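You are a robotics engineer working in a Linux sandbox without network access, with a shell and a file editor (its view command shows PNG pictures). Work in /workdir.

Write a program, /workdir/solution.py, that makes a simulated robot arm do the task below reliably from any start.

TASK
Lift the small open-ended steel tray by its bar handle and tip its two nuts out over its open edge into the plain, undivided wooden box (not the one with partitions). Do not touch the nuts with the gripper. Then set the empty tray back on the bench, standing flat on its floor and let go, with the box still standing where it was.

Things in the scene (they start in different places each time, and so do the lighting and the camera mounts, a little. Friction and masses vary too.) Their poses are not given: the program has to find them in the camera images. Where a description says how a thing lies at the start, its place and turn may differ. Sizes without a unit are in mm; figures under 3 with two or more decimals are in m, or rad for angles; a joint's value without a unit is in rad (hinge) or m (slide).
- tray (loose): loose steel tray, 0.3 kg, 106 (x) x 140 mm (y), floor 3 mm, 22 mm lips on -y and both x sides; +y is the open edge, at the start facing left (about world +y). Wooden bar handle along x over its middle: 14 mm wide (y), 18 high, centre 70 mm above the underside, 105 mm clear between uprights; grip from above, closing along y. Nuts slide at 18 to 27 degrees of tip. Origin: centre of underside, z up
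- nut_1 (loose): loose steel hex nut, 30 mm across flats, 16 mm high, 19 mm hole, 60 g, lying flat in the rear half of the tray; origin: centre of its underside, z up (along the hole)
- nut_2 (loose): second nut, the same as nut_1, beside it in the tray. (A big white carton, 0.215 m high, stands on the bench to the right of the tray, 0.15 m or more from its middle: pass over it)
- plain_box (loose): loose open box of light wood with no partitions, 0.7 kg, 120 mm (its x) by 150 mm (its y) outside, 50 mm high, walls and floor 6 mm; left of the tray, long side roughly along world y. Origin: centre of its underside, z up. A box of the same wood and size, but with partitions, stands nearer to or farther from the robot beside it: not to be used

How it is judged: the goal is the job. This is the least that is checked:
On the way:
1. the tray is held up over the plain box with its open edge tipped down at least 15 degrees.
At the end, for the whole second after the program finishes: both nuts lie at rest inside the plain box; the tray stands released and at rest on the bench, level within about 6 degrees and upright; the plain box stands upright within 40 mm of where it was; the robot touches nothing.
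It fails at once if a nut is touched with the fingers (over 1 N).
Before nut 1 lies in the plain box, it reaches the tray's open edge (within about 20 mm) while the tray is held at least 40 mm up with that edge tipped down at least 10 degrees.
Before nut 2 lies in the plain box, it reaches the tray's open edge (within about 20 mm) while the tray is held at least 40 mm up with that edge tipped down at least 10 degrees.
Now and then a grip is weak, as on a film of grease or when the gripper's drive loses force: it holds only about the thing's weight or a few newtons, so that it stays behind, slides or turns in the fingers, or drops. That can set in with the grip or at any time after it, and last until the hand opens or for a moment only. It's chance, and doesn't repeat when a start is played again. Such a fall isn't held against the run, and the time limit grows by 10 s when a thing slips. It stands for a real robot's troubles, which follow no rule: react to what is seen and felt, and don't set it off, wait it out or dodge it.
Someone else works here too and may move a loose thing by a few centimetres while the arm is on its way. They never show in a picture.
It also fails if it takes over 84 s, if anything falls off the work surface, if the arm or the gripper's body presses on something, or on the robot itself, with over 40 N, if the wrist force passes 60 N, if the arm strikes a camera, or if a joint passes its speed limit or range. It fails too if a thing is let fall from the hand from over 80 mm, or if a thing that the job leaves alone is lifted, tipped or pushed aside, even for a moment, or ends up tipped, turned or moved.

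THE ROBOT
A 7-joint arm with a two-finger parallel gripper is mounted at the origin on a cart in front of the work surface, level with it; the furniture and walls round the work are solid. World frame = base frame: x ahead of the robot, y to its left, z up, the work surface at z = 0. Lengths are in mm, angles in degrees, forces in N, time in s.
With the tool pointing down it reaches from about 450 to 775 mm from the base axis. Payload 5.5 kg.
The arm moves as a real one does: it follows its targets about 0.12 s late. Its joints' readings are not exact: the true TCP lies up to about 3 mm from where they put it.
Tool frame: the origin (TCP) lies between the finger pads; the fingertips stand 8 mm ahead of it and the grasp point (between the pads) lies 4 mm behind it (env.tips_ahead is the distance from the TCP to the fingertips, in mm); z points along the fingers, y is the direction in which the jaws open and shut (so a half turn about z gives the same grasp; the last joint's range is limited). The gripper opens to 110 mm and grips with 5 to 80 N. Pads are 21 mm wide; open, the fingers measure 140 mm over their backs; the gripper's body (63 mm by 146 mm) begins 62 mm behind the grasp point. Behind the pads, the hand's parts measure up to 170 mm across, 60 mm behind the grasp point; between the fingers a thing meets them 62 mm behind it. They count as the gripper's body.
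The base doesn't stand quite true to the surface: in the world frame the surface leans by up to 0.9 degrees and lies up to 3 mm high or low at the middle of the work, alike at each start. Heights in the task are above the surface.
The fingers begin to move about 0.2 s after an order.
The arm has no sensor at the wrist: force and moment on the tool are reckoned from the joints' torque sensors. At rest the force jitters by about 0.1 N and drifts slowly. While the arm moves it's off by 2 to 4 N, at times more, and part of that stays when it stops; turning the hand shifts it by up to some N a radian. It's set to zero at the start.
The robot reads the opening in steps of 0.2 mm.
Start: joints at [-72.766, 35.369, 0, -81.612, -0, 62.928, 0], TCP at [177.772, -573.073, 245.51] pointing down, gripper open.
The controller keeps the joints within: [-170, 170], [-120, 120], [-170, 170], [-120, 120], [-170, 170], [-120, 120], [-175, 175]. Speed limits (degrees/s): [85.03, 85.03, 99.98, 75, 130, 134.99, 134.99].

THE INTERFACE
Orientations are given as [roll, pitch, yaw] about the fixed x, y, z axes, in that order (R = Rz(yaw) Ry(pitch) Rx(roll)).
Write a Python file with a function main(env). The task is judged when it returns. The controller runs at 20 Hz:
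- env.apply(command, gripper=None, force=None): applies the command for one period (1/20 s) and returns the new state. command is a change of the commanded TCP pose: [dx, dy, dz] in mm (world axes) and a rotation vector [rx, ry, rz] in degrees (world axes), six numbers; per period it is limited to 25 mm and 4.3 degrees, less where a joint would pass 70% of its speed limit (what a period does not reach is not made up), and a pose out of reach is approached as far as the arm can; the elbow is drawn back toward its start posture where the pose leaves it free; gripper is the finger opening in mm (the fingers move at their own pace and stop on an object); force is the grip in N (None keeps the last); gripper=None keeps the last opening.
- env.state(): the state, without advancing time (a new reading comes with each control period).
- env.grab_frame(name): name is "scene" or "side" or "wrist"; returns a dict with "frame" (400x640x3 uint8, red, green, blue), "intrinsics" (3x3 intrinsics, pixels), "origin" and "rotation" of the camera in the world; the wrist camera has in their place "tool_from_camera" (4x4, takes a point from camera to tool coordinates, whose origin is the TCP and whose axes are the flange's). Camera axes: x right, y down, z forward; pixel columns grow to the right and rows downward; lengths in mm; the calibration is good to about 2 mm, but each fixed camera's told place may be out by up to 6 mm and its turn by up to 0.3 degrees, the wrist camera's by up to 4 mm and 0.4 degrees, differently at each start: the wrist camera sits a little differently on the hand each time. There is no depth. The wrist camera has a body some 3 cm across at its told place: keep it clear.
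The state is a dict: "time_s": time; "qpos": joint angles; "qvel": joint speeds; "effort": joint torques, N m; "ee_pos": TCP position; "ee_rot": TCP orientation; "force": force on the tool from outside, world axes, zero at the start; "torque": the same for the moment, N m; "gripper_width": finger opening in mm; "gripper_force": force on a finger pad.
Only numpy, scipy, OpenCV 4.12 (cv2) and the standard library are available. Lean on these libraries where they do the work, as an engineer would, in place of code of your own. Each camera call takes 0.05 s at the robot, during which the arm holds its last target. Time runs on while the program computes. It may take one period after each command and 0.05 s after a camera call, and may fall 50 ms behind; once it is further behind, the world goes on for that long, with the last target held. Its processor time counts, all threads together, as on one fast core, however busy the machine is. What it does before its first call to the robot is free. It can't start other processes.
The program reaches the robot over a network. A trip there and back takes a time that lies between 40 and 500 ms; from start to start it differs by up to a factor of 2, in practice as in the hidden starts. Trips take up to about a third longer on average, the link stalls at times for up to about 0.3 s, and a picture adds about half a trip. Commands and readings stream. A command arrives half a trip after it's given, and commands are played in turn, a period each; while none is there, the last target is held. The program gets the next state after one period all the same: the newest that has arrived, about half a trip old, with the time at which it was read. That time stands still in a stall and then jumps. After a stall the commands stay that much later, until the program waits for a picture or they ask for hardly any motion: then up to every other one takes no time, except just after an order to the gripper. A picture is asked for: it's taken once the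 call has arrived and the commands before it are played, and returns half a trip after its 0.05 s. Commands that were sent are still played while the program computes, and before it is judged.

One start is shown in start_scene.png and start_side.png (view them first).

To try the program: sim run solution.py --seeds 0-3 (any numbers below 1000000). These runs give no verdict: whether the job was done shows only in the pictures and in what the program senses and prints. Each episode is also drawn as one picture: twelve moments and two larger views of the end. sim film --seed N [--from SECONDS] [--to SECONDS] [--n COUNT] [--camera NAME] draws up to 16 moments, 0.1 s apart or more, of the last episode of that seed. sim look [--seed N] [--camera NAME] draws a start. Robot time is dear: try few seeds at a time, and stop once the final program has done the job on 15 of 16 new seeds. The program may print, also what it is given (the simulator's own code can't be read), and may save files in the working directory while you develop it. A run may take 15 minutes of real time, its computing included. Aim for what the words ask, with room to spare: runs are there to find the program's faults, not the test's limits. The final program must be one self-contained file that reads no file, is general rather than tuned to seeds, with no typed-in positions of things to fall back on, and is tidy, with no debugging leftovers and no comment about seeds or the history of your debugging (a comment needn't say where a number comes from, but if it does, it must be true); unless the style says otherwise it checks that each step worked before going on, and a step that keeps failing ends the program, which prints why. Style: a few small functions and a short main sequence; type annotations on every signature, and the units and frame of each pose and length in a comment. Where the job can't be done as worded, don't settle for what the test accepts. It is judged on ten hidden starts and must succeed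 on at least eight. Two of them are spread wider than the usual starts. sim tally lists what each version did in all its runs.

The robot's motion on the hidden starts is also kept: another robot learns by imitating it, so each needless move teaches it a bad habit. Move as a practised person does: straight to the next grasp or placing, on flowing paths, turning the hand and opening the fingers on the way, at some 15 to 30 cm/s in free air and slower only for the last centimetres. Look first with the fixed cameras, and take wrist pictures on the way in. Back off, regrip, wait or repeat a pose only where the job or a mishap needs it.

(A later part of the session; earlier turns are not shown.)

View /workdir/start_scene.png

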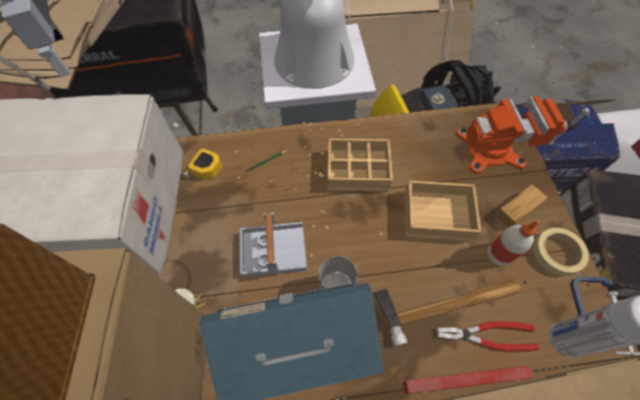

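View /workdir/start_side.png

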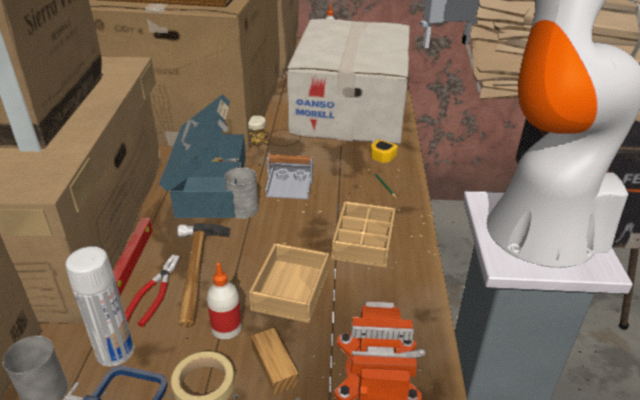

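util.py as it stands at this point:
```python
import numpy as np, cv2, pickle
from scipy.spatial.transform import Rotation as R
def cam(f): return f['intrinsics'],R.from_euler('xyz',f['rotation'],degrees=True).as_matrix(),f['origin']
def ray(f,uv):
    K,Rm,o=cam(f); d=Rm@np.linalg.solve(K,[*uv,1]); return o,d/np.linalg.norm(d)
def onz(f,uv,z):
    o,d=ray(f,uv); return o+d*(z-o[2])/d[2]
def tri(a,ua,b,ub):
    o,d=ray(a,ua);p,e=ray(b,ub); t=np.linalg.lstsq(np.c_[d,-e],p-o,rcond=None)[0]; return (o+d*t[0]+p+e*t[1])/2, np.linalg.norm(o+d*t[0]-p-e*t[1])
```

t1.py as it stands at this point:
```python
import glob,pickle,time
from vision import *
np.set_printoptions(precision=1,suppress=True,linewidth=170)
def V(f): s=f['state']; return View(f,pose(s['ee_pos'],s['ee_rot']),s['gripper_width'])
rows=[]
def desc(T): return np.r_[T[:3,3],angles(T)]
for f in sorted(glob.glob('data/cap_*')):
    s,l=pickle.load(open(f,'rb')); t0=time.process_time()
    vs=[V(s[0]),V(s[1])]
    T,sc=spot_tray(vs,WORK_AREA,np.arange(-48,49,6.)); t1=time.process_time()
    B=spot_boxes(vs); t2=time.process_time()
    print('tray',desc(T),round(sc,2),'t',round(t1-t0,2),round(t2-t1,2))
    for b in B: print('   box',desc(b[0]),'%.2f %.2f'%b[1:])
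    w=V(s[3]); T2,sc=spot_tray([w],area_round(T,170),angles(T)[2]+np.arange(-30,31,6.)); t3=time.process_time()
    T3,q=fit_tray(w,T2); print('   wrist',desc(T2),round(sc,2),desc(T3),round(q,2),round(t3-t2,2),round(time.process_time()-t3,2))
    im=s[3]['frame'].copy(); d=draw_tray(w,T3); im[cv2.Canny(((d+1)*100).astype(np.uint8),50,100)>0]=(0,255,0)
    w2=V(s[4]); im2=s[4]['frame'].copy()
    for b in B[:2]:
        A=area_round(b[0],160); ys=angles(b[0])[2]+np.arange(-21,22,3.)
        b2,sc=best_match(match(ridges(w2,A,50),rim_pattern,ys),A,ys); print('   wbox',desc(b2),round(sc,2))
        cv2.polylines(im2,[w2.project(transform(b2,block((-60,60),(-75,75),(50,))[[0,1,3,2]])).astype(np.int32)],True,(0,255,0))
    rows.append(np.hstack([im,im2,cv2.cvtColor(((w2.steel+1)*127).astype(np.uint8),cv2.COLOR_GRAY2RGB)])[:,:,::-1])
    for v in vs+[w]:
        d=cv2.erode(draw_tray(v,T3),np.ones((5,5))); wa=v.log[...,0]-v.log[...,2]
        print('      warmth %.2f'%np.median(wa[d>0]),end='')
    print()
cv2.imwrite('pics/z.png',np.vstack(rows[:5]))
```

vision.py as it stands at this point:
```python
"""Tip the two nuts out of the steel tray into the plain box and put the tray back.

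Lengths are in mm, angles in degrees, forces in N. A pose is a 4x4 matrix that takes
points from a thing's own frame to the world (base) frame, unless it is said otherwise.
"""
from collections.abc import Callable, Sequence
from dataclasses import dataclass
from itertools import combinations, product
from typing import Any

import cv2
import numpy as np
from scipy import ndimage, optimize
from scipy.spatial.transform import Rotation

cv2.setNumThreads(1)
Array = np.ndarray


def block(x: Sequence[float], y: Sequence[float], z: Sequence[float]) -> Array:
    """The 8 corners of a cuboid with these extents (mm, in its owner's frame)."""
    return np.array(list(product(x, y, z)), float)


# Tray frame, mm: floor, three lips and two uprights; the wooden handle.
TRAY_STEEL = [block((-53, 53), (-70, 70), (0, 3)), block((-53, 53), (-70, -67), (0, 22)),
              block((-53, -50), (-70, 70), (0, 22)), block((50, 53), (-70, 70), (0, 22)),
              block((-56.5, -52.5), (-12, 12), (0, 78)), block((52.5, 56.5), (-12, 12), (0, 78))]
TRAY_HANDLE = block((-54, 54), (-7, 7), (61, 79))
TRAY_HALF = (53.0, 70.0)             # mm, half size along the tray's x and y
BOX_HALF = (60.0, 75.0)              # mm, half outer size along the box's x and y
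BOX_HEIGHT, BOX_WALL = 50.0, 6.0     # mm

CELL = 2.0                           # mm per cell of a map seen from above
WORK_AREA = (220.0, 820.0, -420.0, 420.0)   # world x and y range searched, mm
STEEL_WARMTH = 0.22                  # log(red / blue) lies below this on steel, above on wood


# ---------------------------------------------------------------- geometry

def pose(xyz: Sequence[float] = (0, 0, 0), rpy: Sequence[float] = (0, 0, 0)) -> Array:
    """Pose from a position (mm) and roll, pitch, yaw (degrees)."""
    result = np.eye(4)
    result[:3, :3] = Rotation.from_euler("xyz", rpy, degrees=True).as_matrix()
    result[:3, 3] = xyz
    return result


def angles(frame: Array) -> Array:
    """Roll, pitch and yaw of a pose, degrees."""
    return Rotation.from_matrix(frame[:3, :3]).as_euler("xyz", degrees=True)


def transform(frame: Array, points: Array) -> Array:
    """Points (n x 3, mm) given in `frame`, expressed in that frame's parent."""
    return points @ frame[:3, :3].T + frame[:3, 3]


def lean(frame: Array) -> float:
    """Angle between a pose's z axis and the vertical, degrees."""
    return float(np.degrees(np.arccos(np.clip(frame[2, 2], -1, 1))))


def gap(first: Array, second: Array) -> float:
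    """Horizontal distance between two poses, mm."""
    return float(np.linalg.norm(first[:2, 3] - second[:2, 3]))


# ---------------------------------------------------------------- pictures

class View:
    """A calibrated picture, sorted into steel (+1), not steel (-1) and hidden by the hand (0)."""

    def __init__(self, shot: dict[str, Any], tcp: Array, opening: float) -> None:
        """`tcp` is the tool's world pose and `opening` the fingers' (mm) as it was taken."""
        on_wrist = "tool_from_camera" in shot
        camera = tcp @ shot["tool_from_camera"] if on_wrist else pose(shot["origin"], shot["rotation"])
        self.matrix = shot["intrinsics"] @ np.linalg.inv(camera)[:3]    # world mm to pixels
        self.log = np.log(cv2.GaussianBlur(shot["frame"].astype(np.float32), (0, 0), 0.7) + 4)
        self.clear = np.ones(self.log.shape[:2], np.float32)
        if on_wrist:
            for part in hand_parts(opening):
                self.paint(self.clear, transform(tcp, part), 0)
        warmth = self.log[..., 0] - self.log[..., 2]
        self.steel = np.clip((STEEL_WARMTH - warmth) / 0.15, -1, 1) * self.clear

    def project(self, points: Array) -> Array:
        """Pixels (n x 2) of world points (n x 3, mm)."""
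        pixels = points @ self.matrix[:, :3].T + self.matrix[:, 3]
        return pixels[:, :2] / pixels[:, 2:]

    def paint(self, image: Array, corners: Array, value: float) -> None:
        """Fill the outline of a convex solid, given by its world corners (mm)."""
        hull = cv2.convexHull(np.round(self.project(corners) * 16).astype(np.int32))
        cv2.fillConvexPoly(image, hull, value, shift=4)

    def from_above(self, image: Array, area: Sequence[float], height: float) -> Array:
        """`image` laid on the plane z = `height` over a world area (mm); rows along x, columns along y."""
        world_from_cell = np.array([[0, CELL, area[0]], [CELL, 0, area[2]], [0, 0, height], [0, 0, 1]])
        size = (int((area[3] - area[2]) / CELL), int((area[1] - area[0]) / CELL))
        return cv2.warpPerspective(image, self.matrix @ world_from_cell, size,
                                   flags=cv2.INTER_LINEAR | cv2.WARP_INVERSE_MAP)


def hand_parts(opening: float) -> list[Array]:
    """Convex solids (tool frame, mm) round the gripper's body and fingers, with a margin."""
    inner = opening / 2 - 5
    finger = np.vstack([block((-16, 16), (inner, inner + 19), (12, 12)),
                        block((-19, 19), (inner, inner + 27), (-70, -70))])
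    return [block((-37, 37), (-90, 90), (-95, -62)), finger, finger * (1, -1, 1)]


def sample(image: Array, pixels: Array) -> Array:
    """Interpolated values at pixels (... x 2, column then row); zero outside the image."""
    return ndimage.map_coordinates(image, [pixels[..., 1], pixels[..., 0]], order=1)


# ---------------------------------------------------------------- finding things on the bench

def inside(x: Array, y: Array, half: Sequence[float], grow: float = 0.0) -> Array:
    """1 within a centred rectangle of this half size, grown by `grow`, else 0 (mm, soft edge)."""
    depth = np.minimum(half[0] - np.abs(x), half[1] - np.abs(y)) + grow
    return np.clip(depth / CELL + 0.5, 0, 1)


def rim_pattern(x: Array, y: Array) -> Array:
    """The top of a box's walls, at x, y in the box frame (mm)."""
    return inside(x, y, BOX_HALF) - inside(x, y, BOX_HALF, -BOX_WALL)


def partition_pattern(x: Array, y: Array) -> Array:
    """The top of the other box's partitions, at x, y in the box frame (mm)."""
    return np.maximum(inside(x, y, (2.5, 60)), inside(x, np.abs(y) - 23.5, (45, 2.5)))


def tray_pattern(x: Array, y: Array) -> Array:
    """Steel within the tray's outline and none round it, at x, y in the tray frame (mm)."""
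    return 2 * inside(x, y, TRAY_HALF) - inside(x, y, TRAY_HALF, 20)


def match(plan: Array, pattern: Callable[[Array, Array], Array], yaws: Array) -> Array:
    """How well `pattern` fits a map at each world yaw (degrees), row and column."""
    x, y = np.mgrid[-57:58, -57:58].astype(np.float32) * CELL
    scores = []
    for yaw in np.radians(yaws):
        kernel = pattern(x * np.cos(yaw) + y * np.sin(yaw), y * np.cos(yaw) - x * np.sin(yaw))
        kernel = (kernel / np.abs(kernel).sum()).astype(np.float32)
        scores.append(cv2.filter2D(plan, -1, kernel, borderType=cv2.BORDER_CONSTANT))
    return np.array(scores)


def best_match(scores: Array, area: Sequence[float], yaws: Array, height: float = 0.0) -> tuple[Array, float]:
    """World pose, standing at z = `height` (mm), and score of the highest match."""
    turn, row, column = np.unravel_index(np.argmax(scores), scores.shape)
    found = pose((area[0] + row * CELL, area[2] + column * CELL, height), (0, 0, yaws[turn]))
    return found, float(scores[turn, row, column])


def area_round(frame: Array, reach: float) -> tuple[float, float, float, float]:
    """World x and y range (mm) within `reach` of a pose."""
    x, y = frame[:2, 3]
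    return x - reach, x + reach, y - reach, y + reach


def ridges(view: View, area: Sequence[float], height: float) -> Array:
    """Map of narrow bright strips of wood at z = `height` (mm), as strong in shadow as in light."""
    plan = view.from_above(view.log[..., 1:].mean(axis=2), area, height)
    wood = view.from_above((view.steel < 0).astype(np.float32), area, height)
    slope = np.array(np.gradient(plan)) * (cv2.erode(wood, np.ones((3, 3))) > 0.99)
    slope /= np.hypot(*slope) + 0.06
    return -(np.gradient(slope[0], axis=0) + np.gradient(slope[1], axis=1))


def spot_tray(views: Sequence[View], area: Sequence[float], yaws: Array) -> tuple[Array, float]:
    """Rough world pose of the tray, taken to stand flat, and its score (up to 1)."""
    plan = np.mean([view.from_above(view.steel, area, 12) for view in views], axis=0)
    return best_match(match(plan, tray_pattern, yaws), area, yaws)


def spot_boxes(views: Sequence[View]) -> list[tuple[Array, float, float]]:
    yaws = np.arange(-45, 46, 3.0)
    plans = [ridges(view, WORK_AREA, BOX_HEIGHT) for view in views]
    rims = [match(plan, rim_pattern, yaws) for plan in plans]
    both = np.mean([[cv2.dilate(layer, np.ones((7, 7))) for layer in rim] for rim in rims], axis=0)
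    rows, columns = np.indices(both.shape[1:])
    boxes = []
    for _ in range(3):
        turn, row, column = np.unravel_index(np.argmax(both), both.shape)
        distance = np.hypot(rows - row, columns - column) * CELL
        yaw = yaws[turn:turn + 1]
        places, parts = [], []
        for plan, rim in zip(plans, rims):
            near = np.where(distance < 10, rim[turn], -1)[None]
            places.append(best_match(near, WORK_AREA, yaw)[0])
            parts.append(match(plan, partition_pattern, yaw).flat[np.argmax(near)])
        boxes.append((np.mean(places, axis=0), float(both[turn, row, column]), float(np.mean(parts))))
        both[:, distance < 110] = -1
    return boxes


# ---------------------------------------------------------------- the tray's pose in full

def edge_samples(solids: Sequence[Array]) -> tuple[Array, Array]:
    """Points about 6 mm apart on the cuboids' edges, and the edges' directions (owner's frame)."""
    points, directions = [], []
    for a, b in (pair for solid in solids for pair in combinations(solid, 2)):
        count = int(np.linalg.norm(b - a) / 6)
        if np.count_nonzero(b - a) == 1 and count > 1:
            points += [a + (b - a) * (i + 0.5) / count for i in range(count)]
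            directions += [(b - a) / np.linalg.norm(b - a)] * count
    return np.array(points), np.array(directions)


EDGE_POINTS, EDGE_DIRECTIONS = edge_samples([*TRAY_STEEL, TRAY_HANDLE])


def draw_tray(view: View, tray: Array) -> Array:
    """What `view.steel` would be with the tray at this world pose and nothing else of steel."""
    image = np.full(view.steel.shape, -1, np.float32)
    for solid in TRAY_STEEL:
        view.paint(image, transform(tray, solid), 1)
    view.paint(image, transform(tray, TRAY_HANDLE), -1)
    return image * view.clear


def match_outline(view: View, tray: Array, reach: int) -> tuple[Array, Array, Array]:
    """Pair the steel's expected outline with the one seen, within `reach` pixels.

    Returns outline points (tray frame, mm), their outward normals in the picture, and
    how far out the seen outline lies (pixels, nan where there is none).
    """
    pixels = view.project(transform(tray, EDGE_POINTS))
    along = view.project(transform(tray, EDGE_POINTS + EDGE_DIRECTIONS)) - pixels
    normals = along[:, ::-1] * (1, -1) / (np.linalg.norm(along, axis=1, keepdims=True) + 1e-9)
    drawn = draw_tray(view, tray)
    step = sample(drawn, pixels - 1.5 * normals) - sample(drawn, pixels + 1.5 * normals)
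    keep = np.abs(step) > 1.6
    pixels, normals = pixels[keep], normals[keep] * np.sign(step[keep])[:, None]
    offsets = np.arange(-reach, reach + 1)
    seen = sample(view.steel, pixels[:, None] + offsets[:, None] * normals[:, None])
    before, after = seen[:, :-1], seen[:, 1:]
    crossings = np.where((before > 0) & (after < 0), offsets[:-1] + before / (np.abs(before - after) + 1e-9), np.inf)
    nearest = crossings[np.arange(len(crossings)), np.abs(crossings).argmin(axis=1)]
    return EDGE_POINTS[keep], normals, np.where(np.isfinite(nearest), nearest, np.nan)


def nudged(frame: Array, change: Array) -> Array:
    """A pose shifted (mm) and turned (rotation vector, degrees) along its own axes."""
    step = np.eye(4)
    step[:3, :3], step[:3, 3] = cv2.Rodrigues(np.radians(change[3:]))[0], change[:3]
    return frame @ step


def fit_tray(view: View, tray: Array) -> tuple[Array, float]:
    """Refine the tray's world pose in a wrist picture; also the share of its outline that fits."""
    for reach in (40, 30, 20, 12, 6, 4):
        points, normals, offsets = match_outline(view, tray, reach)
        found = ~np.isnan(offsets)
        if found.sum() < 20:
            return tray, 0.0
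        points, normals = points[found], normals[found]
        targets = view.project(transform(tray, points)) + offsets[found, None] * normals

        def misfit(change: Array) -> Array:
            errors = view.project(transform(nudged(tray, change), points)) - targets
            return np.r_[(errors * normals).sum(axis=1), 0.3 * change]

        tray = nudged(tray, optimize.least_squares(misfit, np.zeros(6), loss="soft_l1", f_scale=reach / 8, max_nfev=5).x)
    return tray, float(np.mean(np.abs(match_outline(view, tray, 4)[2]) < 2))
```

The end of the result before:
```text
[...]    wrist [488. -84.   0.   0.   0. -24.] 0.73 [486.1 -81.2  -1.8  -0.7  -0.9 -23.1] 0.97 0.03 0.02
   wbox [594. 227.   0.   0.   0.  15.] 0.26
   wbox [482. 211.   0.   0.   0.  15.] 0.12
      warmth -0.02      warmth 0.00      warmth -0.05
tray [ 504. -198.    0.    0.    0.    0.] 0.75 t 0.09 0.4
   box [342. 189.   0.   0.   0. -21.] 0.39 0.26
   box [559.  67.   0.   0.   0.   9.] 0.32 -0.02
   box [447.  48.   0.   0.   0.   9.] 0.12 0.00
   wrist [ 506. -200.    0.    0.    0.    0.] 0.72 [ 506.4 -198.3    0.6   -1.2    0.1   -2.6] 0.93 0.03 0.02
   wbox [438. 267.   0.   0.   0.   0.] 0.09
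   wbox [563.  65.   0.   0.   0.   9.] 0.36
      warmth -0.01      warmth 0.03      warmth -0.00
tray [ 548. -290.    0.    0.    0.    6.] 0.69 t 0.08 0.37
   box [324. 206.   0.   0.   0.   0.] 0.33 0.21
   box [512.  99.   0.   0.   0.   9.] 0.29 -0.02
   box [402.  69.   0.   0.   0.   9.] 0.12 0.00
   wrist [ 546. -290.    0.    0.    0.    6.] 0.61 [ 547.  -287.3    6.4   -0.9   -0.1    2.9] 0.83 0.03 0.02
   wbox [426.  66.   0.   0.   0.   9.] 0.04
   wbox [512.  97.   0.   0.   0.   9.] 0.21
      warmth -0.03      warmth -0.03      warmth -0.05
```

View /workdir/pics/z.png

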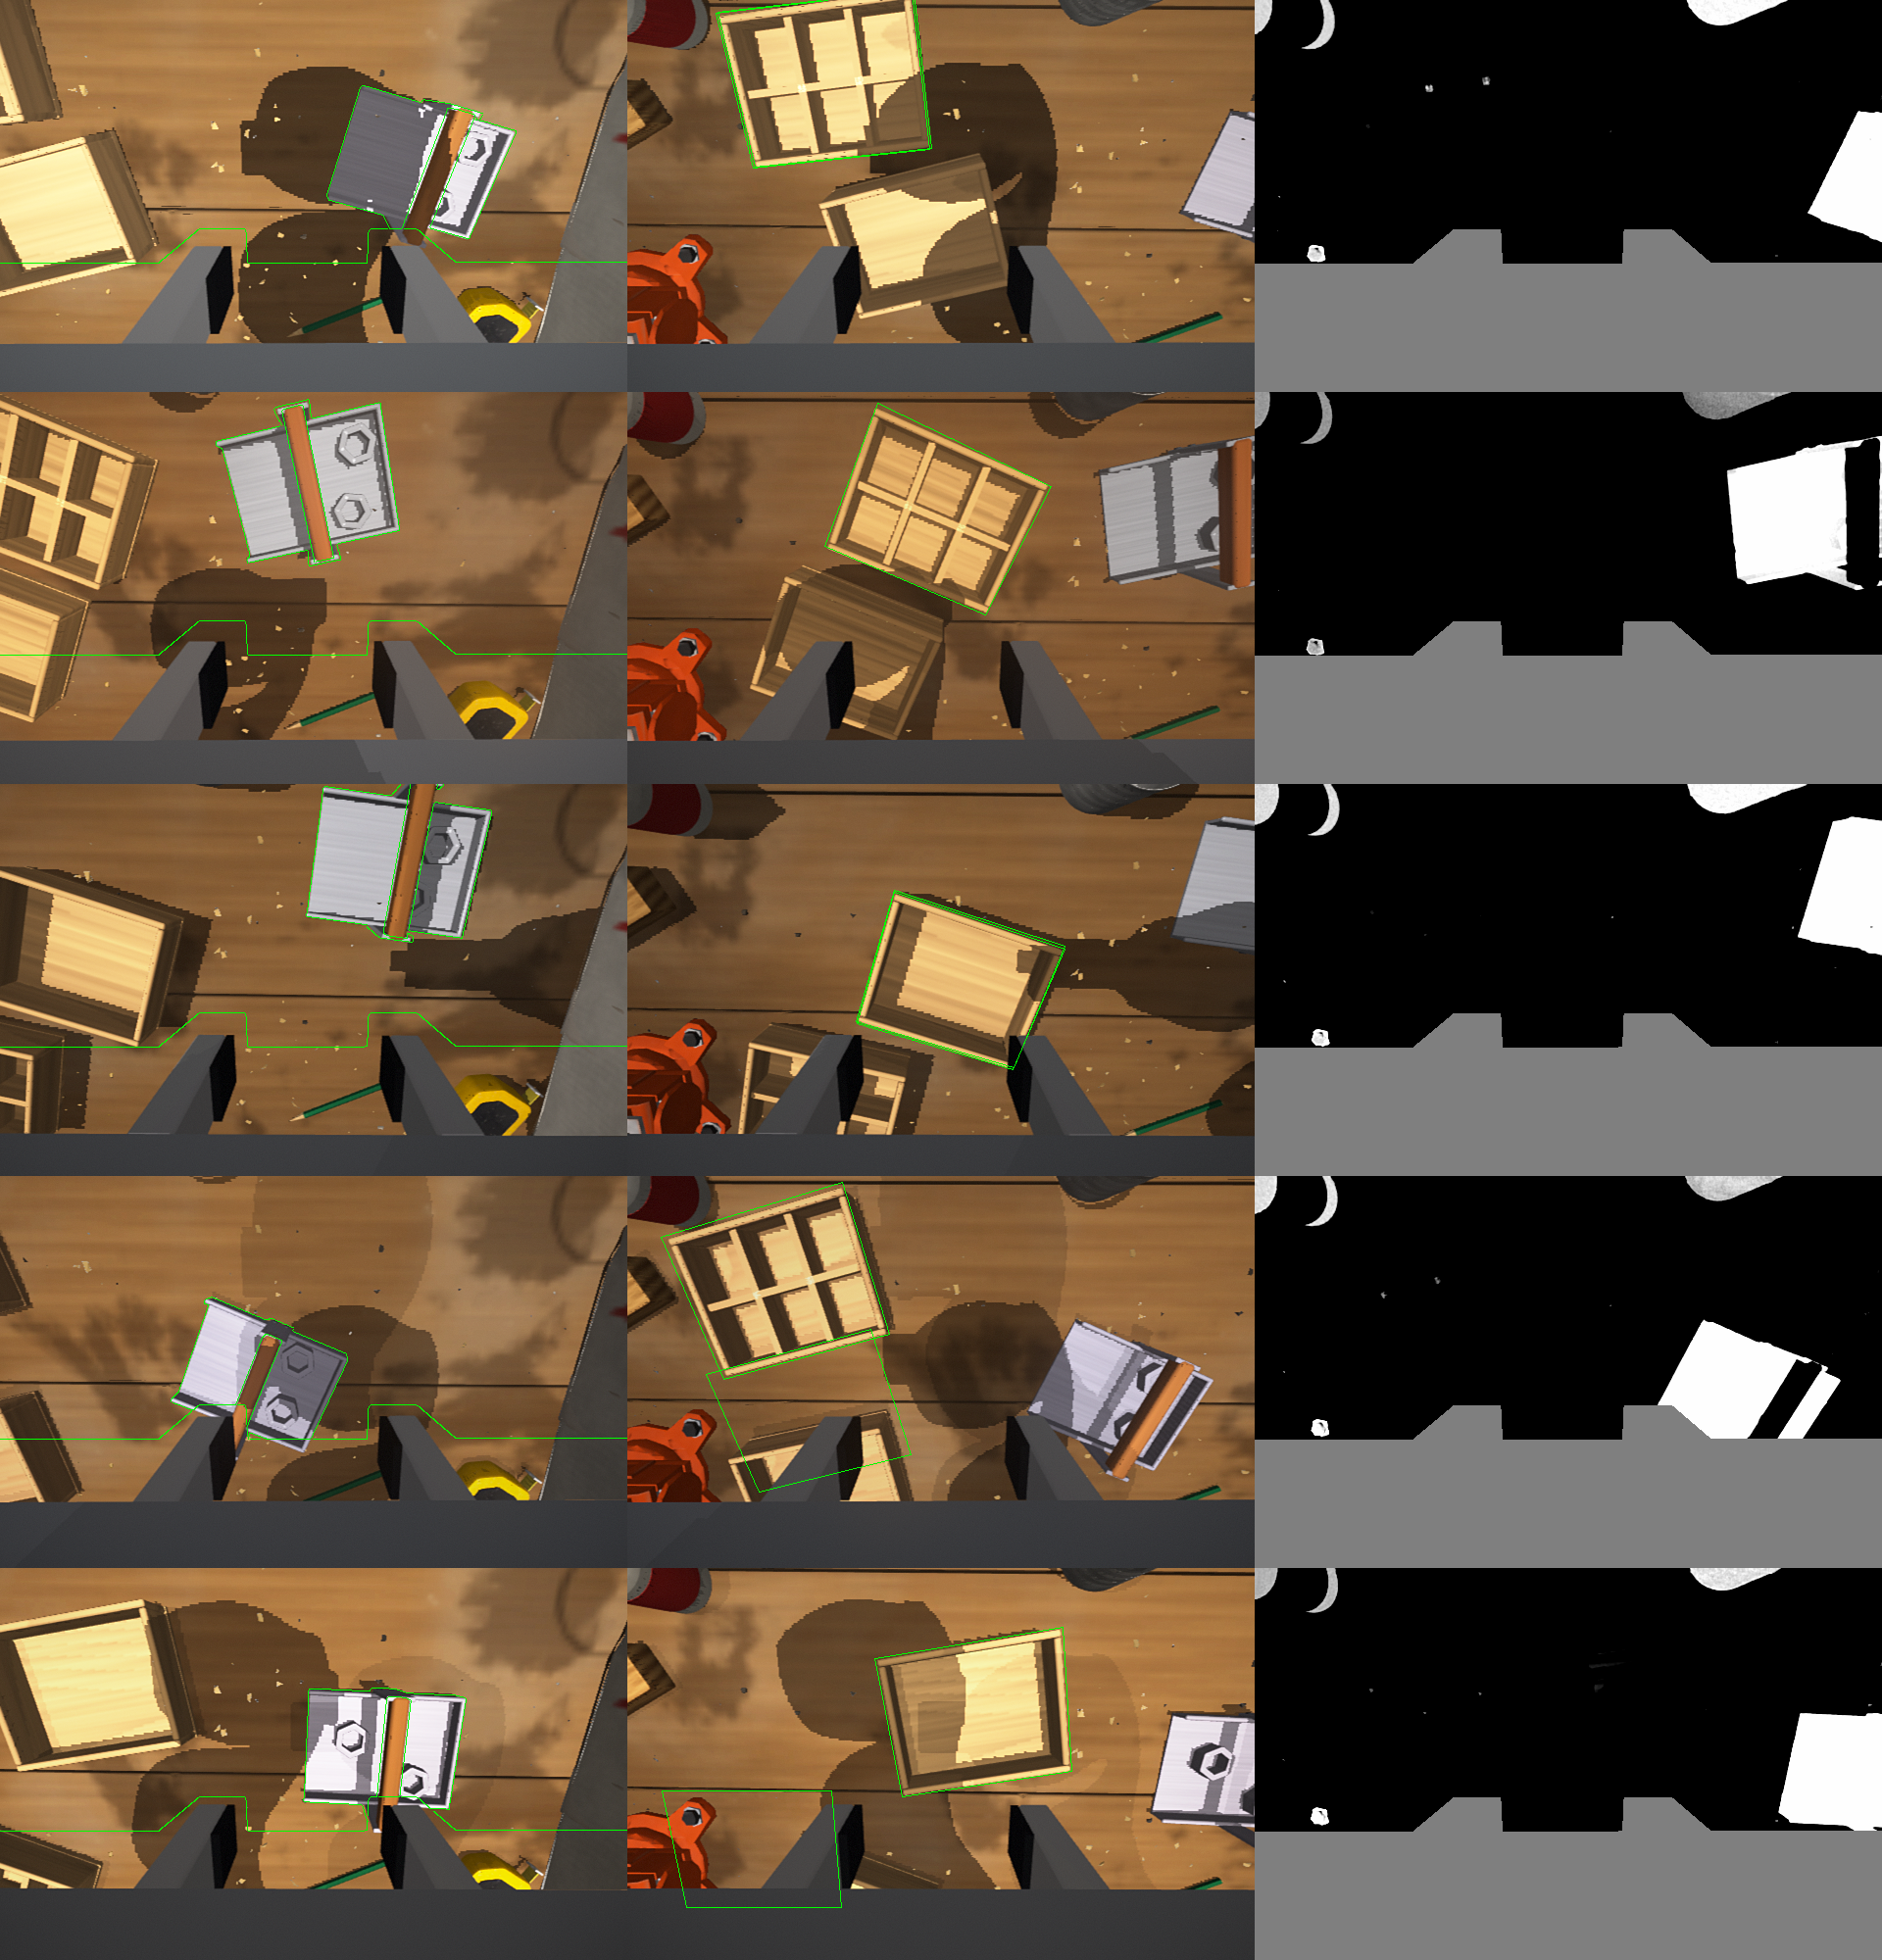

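```bash
cd /workdir; cat > t2.py <<'E'
import glob,pickle,time
import vision as vi
from vision import *
np.set_printoptions(precision=2,suppress=True,linewidth=170)
def V(f): s=f['state']; return View(f,pose(s['ee_pos'],s['ee_rot']),s['gripper_width'])
S=[pickle.load(open(f,'rb'))[0] for f in sorted(glob.glob('data/cap_*'))]
for s in S:
    f=s[4]; im=f['frame'].astype(float); col=im[:,315]; r=np.where(col[:,0]-col[:,2]>10)[0].max()+.5
    T=f['tool_from_camera']; d=T[:3,:3]@np.linalg.solve(f['intrinsics'],[315,r,1]); print(r,T[:3,3],T[:3,3]+d*(-66-T[2,3])/d[2])
vi.hand_parts=lambda o,h=vi.hand_parts:[block((-31,31),(-90,90),(-70,-66))]+h(o)[1:]
data=[]
for s in S:
    T,_=spot_tray([V(s[0]),V(s[1])],WORK_AREA,np.arange(-48,49,6.))
    for i in (3,4):
        w=V(s[i]); T2,q=fit_tray(w,T)
        if q>.6: data.append([w,T2]); T=T2
print(len(data))
def model(p):
    hx,y0,y1,lip,ux,uy,uz,hy,hz0,hz1,hxx=p
    st=[block((-hx,hx),(-y0,y1),(0,3)),block((-hx,hx),(-y0,-y0+3),(0,lip)),block((-hx,-hx+3),(-y0,y1),(0,lip)),block((hx-3,hx),(-y0,y1),(0,lip)),block((-ux,-52.5),(-uy,uy),(0,uz)),block((52.5,ux),(-uy,uy),(0,uz))]
    vi.TRAY_STEEL=st; vi.TRAY_HANDLE=block((-hxx,hxx),(-hy,hy),(hz0,hz1)); vi.EDGE_POINTS,vi.EDGE_DIRECTIONS=edge_samples(st+[vi.TRAY_HANDLE])
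def cost(p,show=False):
    model(p); c=[]
    for w,T in data:
        T2,q=fit_tray(w,T); o=match_outline(w,T2,4)[2]; c.append(np.mean(np.minimum(np.nan_to_num(o,nan=9)**2,2.25)))
        if show: print(T2[:3,3],angles(T2),q)
    return np.mean(c)
p=np.array([53,70,70,22,56.5,12,78,7,61,79,54.]); best=cost(p); print(best)
for it in range(2):
  for i in (0,1,2,3,4,5,6,10):
    for d in (-2,-1,1,2):
        q=p.copy(); q[i]+=d/(1+it); c=cost(q)
        if c<best-.005: best=c;p=q
  print(p,best)
cost(p,True)
from util import tri
cv2.imwrite('pics/z.png',np.hstack([cv2.resize(S[1][1]['frame'][130:250,180:300,::-1],None,fx=6,fy=6),cv2.resize(S[1][0]['frame'][200:320,270:390,::-1],None,fx=6,fy=6)]))
E
python3 t2.py
```

View /workdir/pics/z.png

```text
350.5 [ -69.57   -1.06 -128.79] [-21.55  -0.82 -66.  ]
354.5 [ -69.57   -1.06 -128.79] [-20.64  -0.82 -66.  ]
357.5 [ -69.56   -1.05 -128.8 ] [-19.94  -0.81 -66.  ]
331.5 [ -69.57   -1.06 -128.79] [-25.8   -0.83 -66.  ]
327.5 [ -69.56   -1.05 -128.79] [-26.67  -0.83 -66.  ]
356.5 [ -69.57   -1.06 -128.79] [-20.18  -0.82 -66.  ]
11
0.6057697292006602
[54.  73.  70.  21.  56.5 10.  79.   7.  61.  79.  54. ] 0.45105204811663246
[54.  71.5 70.5 21.  56.5 10.  79.   7.  61.  79.  54. ] 0.4281614740363977
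[ 523.12 -231.13    1.36] [ -0.93   0.26 -16.28] 0.9166666666666666
[ 519.35 -235.04   -0.15] [ -5.66   0.34 -16.72] 1.0
[ 586.46 -131.3    -2.63] [-0.44  0.45 12.21] 0.9741379310344828
[ 584.09 -131.99   -4.73] [ 1.49  0.3  12.33] 0.9060402684563759
[ 597.59 -205.73   -0.84] [-1.31  0.2  -7.7 ] 0.9642857142857143
[ 594.73 -206.72   -1.57] [-2.23 -0.13 -7.84] 1.0
[484.67 -80.11  -6.19] [ -0.41  -0.64 -23.14] 0.9943820224719101
[484.15 -81.41  -6.72] [ -1.52  -0.34 -23.24] 0.8435374149659864
[ 505.03 -198.74   -3.5 ] [-0.84  1.3  -2.8 ] 0.9605911330049262
[ 501.31 -200.67   -7.41] [ 0.35  1.07 -3.2 ] 0.9594594594594594
[ 546.09 -288.37    3.56] [-1.03  0.43  2.8 ] 0.8423645320197044
```

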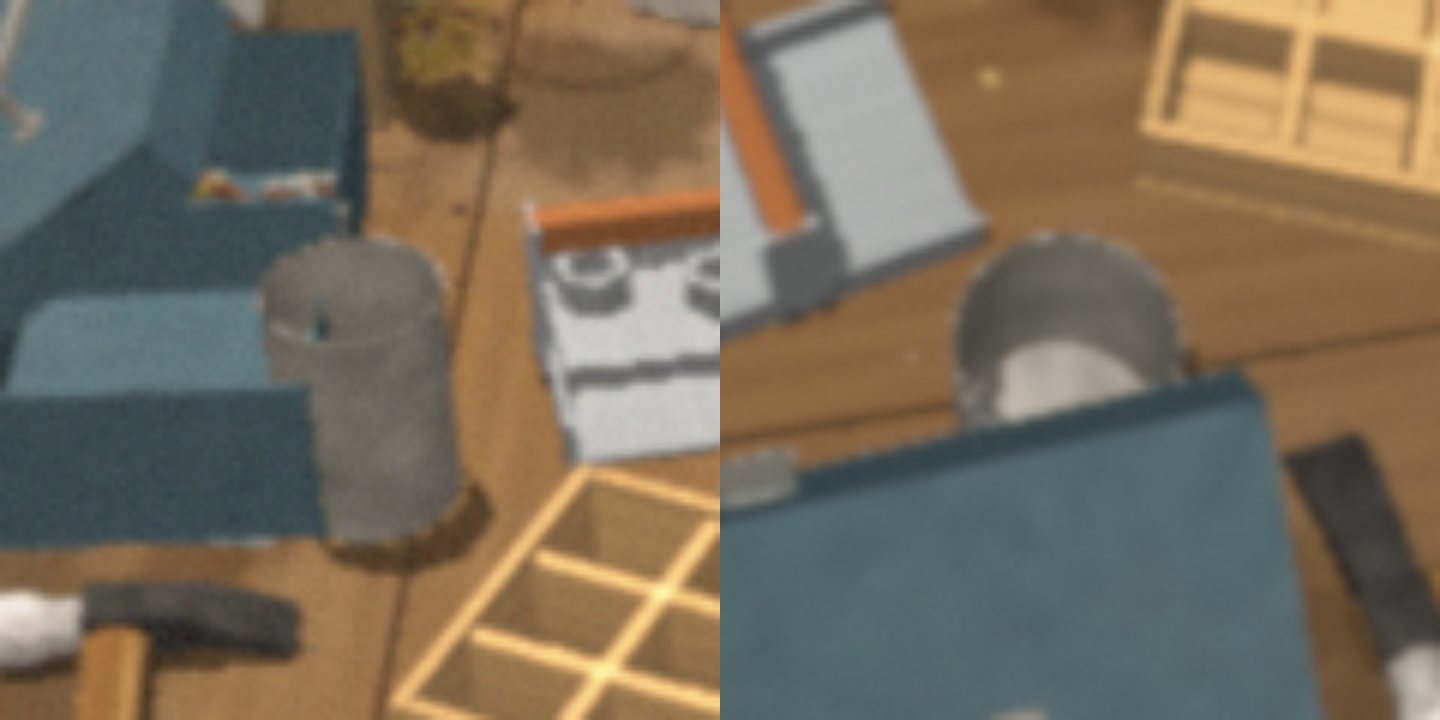

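```bash
cd /workdir; python3 -c "
from util import *
import glob
s=pickle.load(open(sorted(glob.glob('data/cap_*'))[1],'rb'))[0]
print(tri(s[1],(180+355/6,130+290/6),s[0],(270+348/6,200+345/6)))"
python3 - <<'E'
src=open('vision.py').read()
def rep(a,b):
    global src
    assert src.count(a)==1,a
    src=src.replace(a,b)
a=src.index('TRAY_STEEL = '); b=src.index('TRAY_HANDLE =')
src=src[:a]+'''TRAY_STEEL = [block((-53, 53), (-70, 70), (0, 3)), block((-54.5, 54.5), (-71.5, -68.5), (0, 22)),
              block((-54.5, -51.5), (-70, 70), (0, 22)), block((51.5, 54.5), (-70, 70), (0, 22)),
              block((-56.5, -52.5), (-10, 10), (0, 79)), block((52.5, 56.5), (-10, 10), (0, 79))]
'''+src[b:]
rep('block((-37, 37), (-90, 90), (-95, -62))','block((-30, 30), (-90, 90), (-70, -66))')
rep('STEEL_WARMTH = 0.22 ','STEEL_WARMTH = 0.18 ')
rep('(STEEL_WARMTH - warmth) / 0.15','(STEEL_WARMTH - warmth) / 0.12')
rep('from scipy import ndimage, optimize','from scipy import interpolate, ndimage, optimize')
rep('''

# ---------------------------------------------------------------- geometry
''','''
HANDLE_WIDTH = 14.0                  # mm
OPENING = 64.0                       # mm, fingers open round the handle
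GRIP_FORCE, SEATING_FORCE = 50.0, 15.0   # N; the lighter grip lets the bench seat the tray
GRASP_HEIGHT = 60.0                  # mm, TCP above the tray's underside
LOOK_HEIGHT = 135.0                  # mm, the same for the last picture before grasping
TRAVEL_HEIGHT = 275.0                # mm, world z of the TCP over the carton
CARRY_HEIGHT = 112.0                 # mm, tray's underside above the bench: clears boxes and small clutter
EDGE_HEIGHT = 65.0                   # mm, open edge above the bench when tipped
LOOK_Y, POUR_Y = -105.0, -66.0       # mm, tray's origin along the box's y: to look, to pour
TIPS = (35.0, 44.0)                  # degrees: the pour, and a steeper one for a nut that stays

PERIOD = 0.05                        # s
SPEED, TURN_SPEED = 280.0, 45.0      # mm/s, degrees/s
RAMP = 0.5                           # s, to reach full speed or to stop
BUMP_FORCE = 18.0                    # N, a change of force that stops a move
SHOULDER = np.array([0.0, 0.0, 360.0])   # world, mm
TOOL_LENGTH = 275.5                  # mm, from the arm's wrist centre to the TCP
LEAST_REACH = 422.0                  # mm, shoulder to wrist centre with the elbow near its limit
ATTEMPTS = 5


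class Mishap(Exception):
    """A step went wrong in a way that a fresh look and a new grasp can put right."""


class Failure(Exception):
    """The job cannot go on."""


# ---------------------------------------------------------------- geometry
''')
a=src.index('def spot_boxes'); b=src.index("# ---------------------------------------------------------------- the tray's pose in full")
src=src[:a]+'''def find_tray(views: Sequence[View]) -> Array:
    """Rough world pose of the tray from the fixed cameras."""
    tray, score = spot_tray(views, WORK_AREA, np.arange(-48, 49, 6.0))
    if score < 0.35:
        raise Failure("the tray is not to be seen")
    return tray


def find_plain_box(views: Sequence[View]) -> Array:
    """World pose of the plain box: of the two best rims, the one with no partitions in it."""
    yaws = np.arange(-45, 46, 3.0)
    plans = [ridges(view, WORK_AREA, BOX_HEIGHT) for view in views]
    rims = [match(plan, rim_pattern, yaws) for plan in plans]
    slack = np.ones((7, 7), np.uint8)       # the cameras disagree by some millimetres
    agreed = np.mean([[cv2.dilate(layer, slack) for layer in rim] for rim in rims], axis=0)
    rows, columns = np.indices(agreed.shape[1:])
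    boxes = []
    for _ in range(2):
        turn, row, column = np.unravel_index(np.argmax(agreed), agreed.shape)
        distance, yaw = np.hypot(rows - row, columns - column) * CELL, yaws[turn:turn + 1]
        peaks = [np.where(distance < 10, rim[turn], -1)[None] for rim in rims]
        partitions = np.mean([match(plan, partition_pattern, yaw).flat[np.argmax(peak)]
                              for plan, peak in zip(plans, peaks)])
        if agreed[turn, row, column] > 0.15 and partitions < 0.09:
            boxes.append(np.mean([best_match(peak, WORK_AREA, yaw)[0] for peak in peaks], axis=0))
        agreed[:, distance < 110] = -1
    if not boxes:
        raise Failure("the plain box is not to be seen")
    return boxes[0]


def spot_box_near(views: Sequence[View], box: Array) -> tuple[Array, float]:
    """World pose and score of the best rim within 56 mm and 21 degrees of where the box was."""
    area, yaws = area_round(box, 160), angles(box)[2] + np.arange(-21, 22, 1.5)
    plan = np.mean([ridges(view, area, box[2, 3] + BOX_HEIGHT) for view in views], axis=0)
    scores = match(plan, rim_pattern, yaws)[:, 52:-51, 52:-51]
    return best_match(scores, area_round(box, 56), yaws, box[2, 3])


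def count_nuts(view: View, box: Array, tray: Array) -> int:
    """Nuts seen in the box, from the area of steel there that is not the tray (world poses)."""
    steel = (view.steel > 0) & (cv2.dilate(draw_tray(view, tray), np.ones((7, 7), np.uint8)) < 0)
    area = area_round(box, 100)
    plan = view.from_above(steel.astype(np.float32), area, box[2, 3] + 16)
    x, y = np.indices(plan.shape) * CELL - 100
    yaw = np.radians(angles(box)[2])
    plan *= inside(x * np.cos(yaw) + y * np.sin(yaw), y * np.cos(yaw) - x * np.sin(yaw), BOX_HALF)
    print("   nut area", plan.sum() * CELL ** 2)  # DEV
    return round(float(plan.sum()) * CELL ** 2 / 750)


'''+src[b:]
src+='''

def locate_tray(view: View, expected: Array) -> Array | None:
    """World pose of the tray near `expected` in a wrist picture, standing or leaning; None if unseen."""
    flat, _ = spot_tray([view], area_round(expected, 170), angles(expected)[2] + np.arange(-36, 37, 6.0))
    best, share = fit_tray(view, flat)
    if share < 0.8 or lean(best) > 5:
        starts = [flat @ pose((0, 0, 28), (roll, pitch, 0)) for roll in (-25, 0, 25) for pitch in (-20, 0, 20)]
        best, share = max([(best, share)] + [fit_tray(view, start) for start in starts], key=lambda fit: fit[1])
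    print("   tray", best[:3, 3], angles(best), share)  # DEV
    return best if share > 0.6 else None


# ---------------------------------------------------------------- moving

def rounded_path(corners: Array, radius: float) -> Array:
    """Dense points along rows of (position mm, rotation vector), corners cut from `radius` mm out."""
    lengths = np.linalg.norm(np.diff(corners[:, :3], axis=0), axis=1) + 1e-6
    pieces = [corners[:1]]
    for i in range(1, len(corners) - 1):
        before = min(radius / lengths[i - 1], 0.9 if i == 1 else 0.5)
        after = min(radius / lengths[i], 0.9 if i == len(corners) - 2 else 0.5)
        controls = corners[i] + np.array([[before], [0], [after]]) * (corners[i - 1:i + 2] - corners[i])
        pieces.append(interpolate.BPoly(controls[:, None], [0, 1])(np.linspace(0, 1, 20)))
    knots = np.vstack([*pieces, corners[-1:]])
    return interpolate.make_interp_spline(np.arange(len(knots)), knots, k=1)(np.linspace(0, len(knots) - 1, 600))


def plan_motion(waypoints: Sequence[Array], speed: float, turn_speed: float, landing: float) -> list[Array]:
    """World poses, one a period, from rest to rest; slower over the last `landing` mm."""
    turns = Rotation.from_matrix([w[:3, :3] @ waypoints[0][:3, :3].T for w in waypoints]).as_rotvec(degrees=True)
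    path = rounded_path(np.hstack([[w[:3, 3] for w in waypoints], turns]), 55.0)
    shifts, swings = (np.linalg.norm(np.diff(part, axis=0), axis=1) for part in (path[:, :3], path[:, 3:]))
    to_go = np.cumsum(shifts[::-1])[::-1]
    speeds = np.where(to_go < landing, 50.0, speed)
    times = np.r_[0, np.cumsum(np.maximum(shifts / speeds, swings / turn_speed) + 1e-9)]
    ramp = np.hanning(round(RAMP / PERIOD) + 3)[1:-1]
    pace = np.convolve(np.ones(int(np.ceil(times[-1] / PERIOD))), ramp)
    poses = []
    for point in interpolate.make_interp_spline(times, path, k=1)(np.cumsum(pace) / pace.sum() * times[-1]):
        frame = pose(point[:3])
        frame[:3, :3] = Rotation.from_rotvec(point[3:], degrees=True).as_matrix() @ waypoints[0][:3, :3]
        poses.append(frame)
    return poses


def within_reach(tcp: Array) -> Array:
    """The tool's world pose, moved outward if it would fold the elbow too far."""
    wrist = tcp[:3, 3] - TOOL_LENGTH * tcp[:3, 2] - SHOULDER
    radius = np.hypot(*wrist[:2])
    short = max(np.sqrt(max(LEAST_REACH ** 2 - wrist[2] ** 2, 0)) - radius, 0)
    return pose((*(wrist[:2] / radius * short), 0)) @ tcp


def raised(frame: Array, height: float) -> Array:
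    """The same pose at world z = `height` (mm)."""
    return pose((0, 0, height - frame[2, 3])) @ frame


class Robot:
    """The arm, gripper and cameras. `target` is the commanded world pose of the tool."""

    def __init__(self, env: Any) -> None:
        self.env = env
        self.state = env.state()
        self.target = self.tcp()
        self.holding = False

    def tcp(self) -> Array:
        """The tool's world pose as last read."""
        return pose(self.state["ee_pos"], self.state["ee_rot"])

    def step(self, tcp: Array, opening: float | None = None, force: float | None = None) -> None:
        """Command a world pose of the tool (and the fingers: mm, N) for one period."""
        turn = Rotation.from_matrix(tcp[:3, :3] @ self.target[:3, :3].T).as_rotvec(degrees=True)
        self.state = self.env.apply(np.r_[tcp[:3, 3] - self.target[:3, 3], turn], gripper=opening, force=force)
        self.target = tcp

    def wait(self, seconds: float, until: Callable[[], bool] = lambda: False) -> bool:
        """Hold still for a time, or until a condition holds; says whether it did."""
        for _ in range(round(seconds / PERIOD)):
            if until():
                return True
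            self.step(self.target)
        return until()

    def lost_hold(self) -> bool:
        """Whether the fingers have shut where the handle should be."""
        return self.holding and self.state["gripper_width"] < HANDLE_WIDTH / 2

    def move(self, waypoints: Sequence[Array], carried: Array = np.eye(4), speed: float = SPEED,
             turn_speed: float = TURN_SPEED, landing: float = 0.0, opening: float | None = None) -> None:
        """Take the frame `carried` (tool frame) smoothly past world poses; stop short on a mishap."""
        frames = plan_motion([self.target @ carried, *waypoints], speed, turn_speed, landing)
        tcps = [self.target] + [within_reach(frame @ np.linalg.inv(carried)) for frame in frames]
        start_force = self.state["force"]
        for previous, tcp in zip(tcps, tcps[1:]):
            self.step(tcp, opening)
            opening = None
            if np.linalg.norm(self.state["force"] - start_force) > BUMP_FORCE:
                self.step(self.tcp())
                raise Mishap("the hand met something")
            if self.lost_hold():
                for share in (0.8, 0.6, 0.4, 0.2):
                    self.step(pose(share * (tcp - previous)[:3, 3]) @ self.target)
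                raise Mishap("the tray slipped out of the fingers")

    def look(self, camera: str) -> View:
        """A picture from a camera, once the commands given so far are played."""
        shot = self.env.grab_frame(camera)
        self.state = self.env.state()
        return View(shot, self.tcp(), self.state["gripper_width"])

    def close(self) -> bool:
        """Grip; says whether the handle is between the pads."""
        self.step(self.target, 0.0, GRIP_FORCE)
        self.wait(2.0, lambda: self.state["gripper_force"] > GRIP_FORCE / 2)
        self.holding = abs(self.state["gripper_width"] - HANDLE_WIDTH) < 4
        return self.holding

    def release(self) -> None:
        """Open the fingers until they are free of the handle."""
        self.holding = False
        self.step(self.target, OPENING)
        if not self.wait(2.0, lambda: self.state["gripper_width"] > HANDLE_WIDTH + 4):
            raise Failure("the gripper does not open")


# ---------------------------------------------------------------- the job

def hand_over(tray: Array, height: float) -> Array:
    """World pose of the tool `height` mm over the tray's underside, jaws across the handle."""
    return tray @ pose((0, 0, height), (180, 0, 180))


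def levelled(frame: Array) -> Array:
    """The same place and heading, without lean."""
    return pose(frame[:3, 3], (0, 0, angles(frame)[2]))


def tipped(box: Array, tip: float) -> Array:
    """World pose of the tray over the box's near wall, its open edge `tip` degrees down."""
    return box @ pose((0, POUR_Y, EDGE_HEIGHT + TRAY_HALF[1] * np.sin(np.radians(tip))), (-tip, 0, 0))


def approach(robot: Robot, tray: Array) -> None:
    """Go over the carton and down to where the wrist camera sees the whole tray."""
    look = hand_over(tray, LOOK_HEIGHT)
    start, over = raised(robot.target, TRAVEL_HEIGHT), raised(look, TRAVEL_HEIGHT - 15)
    way = (over - start)[:3, 3] / gap(over, start)
    robot.move([pose(80 * way) @ start, pose(-30 * way) @ over, look], opening=OPENING)


def sight_tray(robot: Robot, expected: Array) -> Array:
    """World pose of the tray under the hand, by the wrist camera."""
    tray = locate_tray(robot.look("wrist"), expected)
    if tray is None:
        raise Mishap("the tray is not under the hand")
    return levelled(tray) if lean(tray) < 4 else tray


def grasp(robot: Robot, tray: Array) -> Array:
    """Grip the middle of the handle; returns the tray's pose in the tool frame."""
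    robot.move([hand_over(tray, GRASP_HEIGHT + 40), hand_over(tray, GRASP_HEIGHT)], speed=160, landing=6)
    if not robot.close():
        raise Mishap("the fingers missed the handle")
    return np.linalg.inv(robot.target) @ tray


def check_grip(robot: Robot, view: View, grip: Array) -> tuple[Array, bool]:
    """The tray's pose in the tool frame as the wrist camera sees it, and whether it has slipped."""
    if robot.lost_hold():
        raise Mishap("the tray slipped out of the fingers")
    starts = (robot.tcp() @ grip @ pose((0, 0, -drop)) for drop in (0, 15))
    tray, share = max((fit_tray(view, start) for start in starts), key=lambda fit: fit[1])
    seen = np.linalg.inv(robot.tcp()) @ tray
    change = np.linalg.inv(grip) @ seen
    print("   grip", change[:3, 3], angles(change), share)  # DEV
    if share < 0.5:
        return grip, False
    slipped = abs(change[2, 3]) > 5 or lean(change) > 5
    return seen if slipped else grip @ pose((*change[:2, 3], 0)), slipped


def recheck_box(robot: Robot, view: View, box: Array) -> Array:
    """World pose of the box just before pouring, in case it was moved."""
    seen, score = spot_box_near([view], box)
    print("   box", box[:3, 3], angles(box), seen[:3, 3], angles(seen), score)  # DEV
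    if score > 0.06 and gap(seen, box) < 16:
        return seen
    other, score = spot_box_near([robot.look("side")], box)
    print("   box side", other[:3, 3], angles(other), score)  # DEV
    if score < 0.1:
        raise Failure("the plain box is no longer to be seen")
    return seen if gap(seen, other) < 16 else other


def set_down(robot: Robot, grip: Array, spot: Array) -> None:
    """Level the tray on the way to `spot` (its world pose on the bench), stand it there and let go."""
    height = spot[2, 3] + CARRY_HEIGHT
    tray = robot.target @ grip
    way = (spot - tray)[:3, 3] * (1, 1, 0) / (gap(spot, tray) + 1e-6)
    clear = pose(min(40, gap(spot, tray) / 2) * way) @ raised(tray, max(height, tray[2, 3]))
    robot.move([clear, raised(spot, height), raised(spot, spot[2, 3] + 0.5)], grip, landing=12)
    robot.release()


def main(env: Any) -> None:
    """Find the tray and the plain box, pour, and put the tray back."""
    robot = Robot(env)
    views = [robot.look("scene"), robot.look("side")]
    tray, box = find_tray(views), find_plain_box(views)
    approach(robot, tray)
    tray = sight_tray(robot, tray)
    box = raised(box, tray[2, 3])
    grip = grasp(robot, tray)
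    robot.move([raised(tray, tray[2, 3] + CARRY_HEIGHT), box @ pose((0, LOOK_Y, CARRY_HEIGHT))], grip, speed=230)
    view = robot.look("wrist")
    grip, slipped = check_grip(robot, view, grip)
    box = recheck_box(robot, view, box)
    robot.move([raised(tipped(box, 15), box[2, 3] + 105), tipped(box, TIPS[0])], grip, speed=120, turn_speed=25)
    robot.wait(0.3)
    view = robot.look("wrist")
    check_grip(robot, view, grip)
    print(count_nuts(view, box, robot.tcp() @ grip))
    set_down(robot, grip, tray)
    robot.move([hand_over(tray, LOOK_HEIGHT)])
    sight_tray(robot, tray)
'''
open('solution.py','w').write(src)
E
cat > logger.py <<'E'

import pickle as _p, time as _t
np.set_printoptions(precision=1,suppress=True,linewidth=170)
_main=main
class _Env:
    def __init__(s,e): s.e=e; s.log=[]; s.shots=[]
    def state(s): return s.e.state()
    def apply(s,c,gripper=None,force=None):
        gripper,force=_fault(s,gripper,force)
        st=s.e.apply(c,gripper=gripper,force=force); s.log.append((np.array(c),gripper,force,st)); return st
    def grab_frame(s,n):
        f=s.e.grab_frame(n); g=dict(f); g['name']=n; g['state']=s.e.state(); s.shots.append(g); print('  shot',n,round(g['state']['time_s'],2)); return f
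def _fault(s,g,f): return g,f
def main(env):
    e=_Env(env)
    try: _main(e)
    finally:
        fn='data/run_%d.pkl'%_t.time_ns(); _p.dump((e.shots,e.log),open(fn,'wb')); print(fn)
E
cat solution.py logger.py > dev.py; sim run dev.py --seeds 1-2
```

```text
(array([701.43828737, -40.21514242,  91.06496274]), np.float64(10.561085334250308))
seed 1: ran (17.12 s, 0.76 s of it while the program computed)
  peaks (forces smoothed over 0.04 s; joint_speed as a share of its limit): {'wrist_N': 6.35, 'joint_speed': 0.63}
  printed:
      shot scene 0.27
      shot side 0.64
      shot wrist 4.69
       tray [ 584.5 -131.5   -5.2] [-0.4  1.6 12.3] 0.9365079365079365
      shot wrist 8.94
       grip [-0.9  3.   3.5] [-0.2  1.2 -0.1] 0.7840909090909091
       box [451.  182.   -5.2] [  0.   0. -21.] [449.  186.   -5.2] [  0.    0.  -22.5] 0.30967584252357483
      shot wrist 11.7
       grip [-0.1  1.   3.8] [0.7 1.3 0.1] 0.6705882352941176
       nut area 1299.0608
    2
      shot wrist 15.66
       tray [ 584.7 -130.9   -1.3] [-0.3  1.4 12.4] 0.9341317365269461
    data/run_1799214067029638528.pkl
seed 2: ran (15.92 s, 0.73 s of it while the program computed)
  peaks (forces smoothed over 0.04 s; joint_speed as a share of its limit): {'wrist_N': 7.12, 'joint_speed': 0.7}
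  printed:
      shot scene 0.23
      shot side 0.56
      shot wrist 4.28
       tray [ 597.3 -203.3   -4.6] [-0.8 -0.  -7.8] 0.967948717948718
      shot wrist 8.27
       grip [-1.4 -0.3  3.1] [-0.2  0.7 -0. ] 0.7906976744186046
       box [520.   91.   -4.6] [  0.   0. -18.] [516.   81.   -4.6] [  0.   0. -18.] 0.29140612483024597
      shot wrist 10.95
       grip [-0.  1.  3.] [ 0.6  0.9 -0.2] 0.75
       nut area 1467.2134
    2
      shot wrist 14.47
       tray [ 597.4 -202.8   -1.3] [-0.9  1.2 -7.9] 0.9281437125748503
    data/run_1799214067289876246.pkl
seed 1 drawn, picture: /workdir/pics/film_9_1.png
seed 2 drawn, picture: /workdir/pics/film_9_2.png
2 run
```

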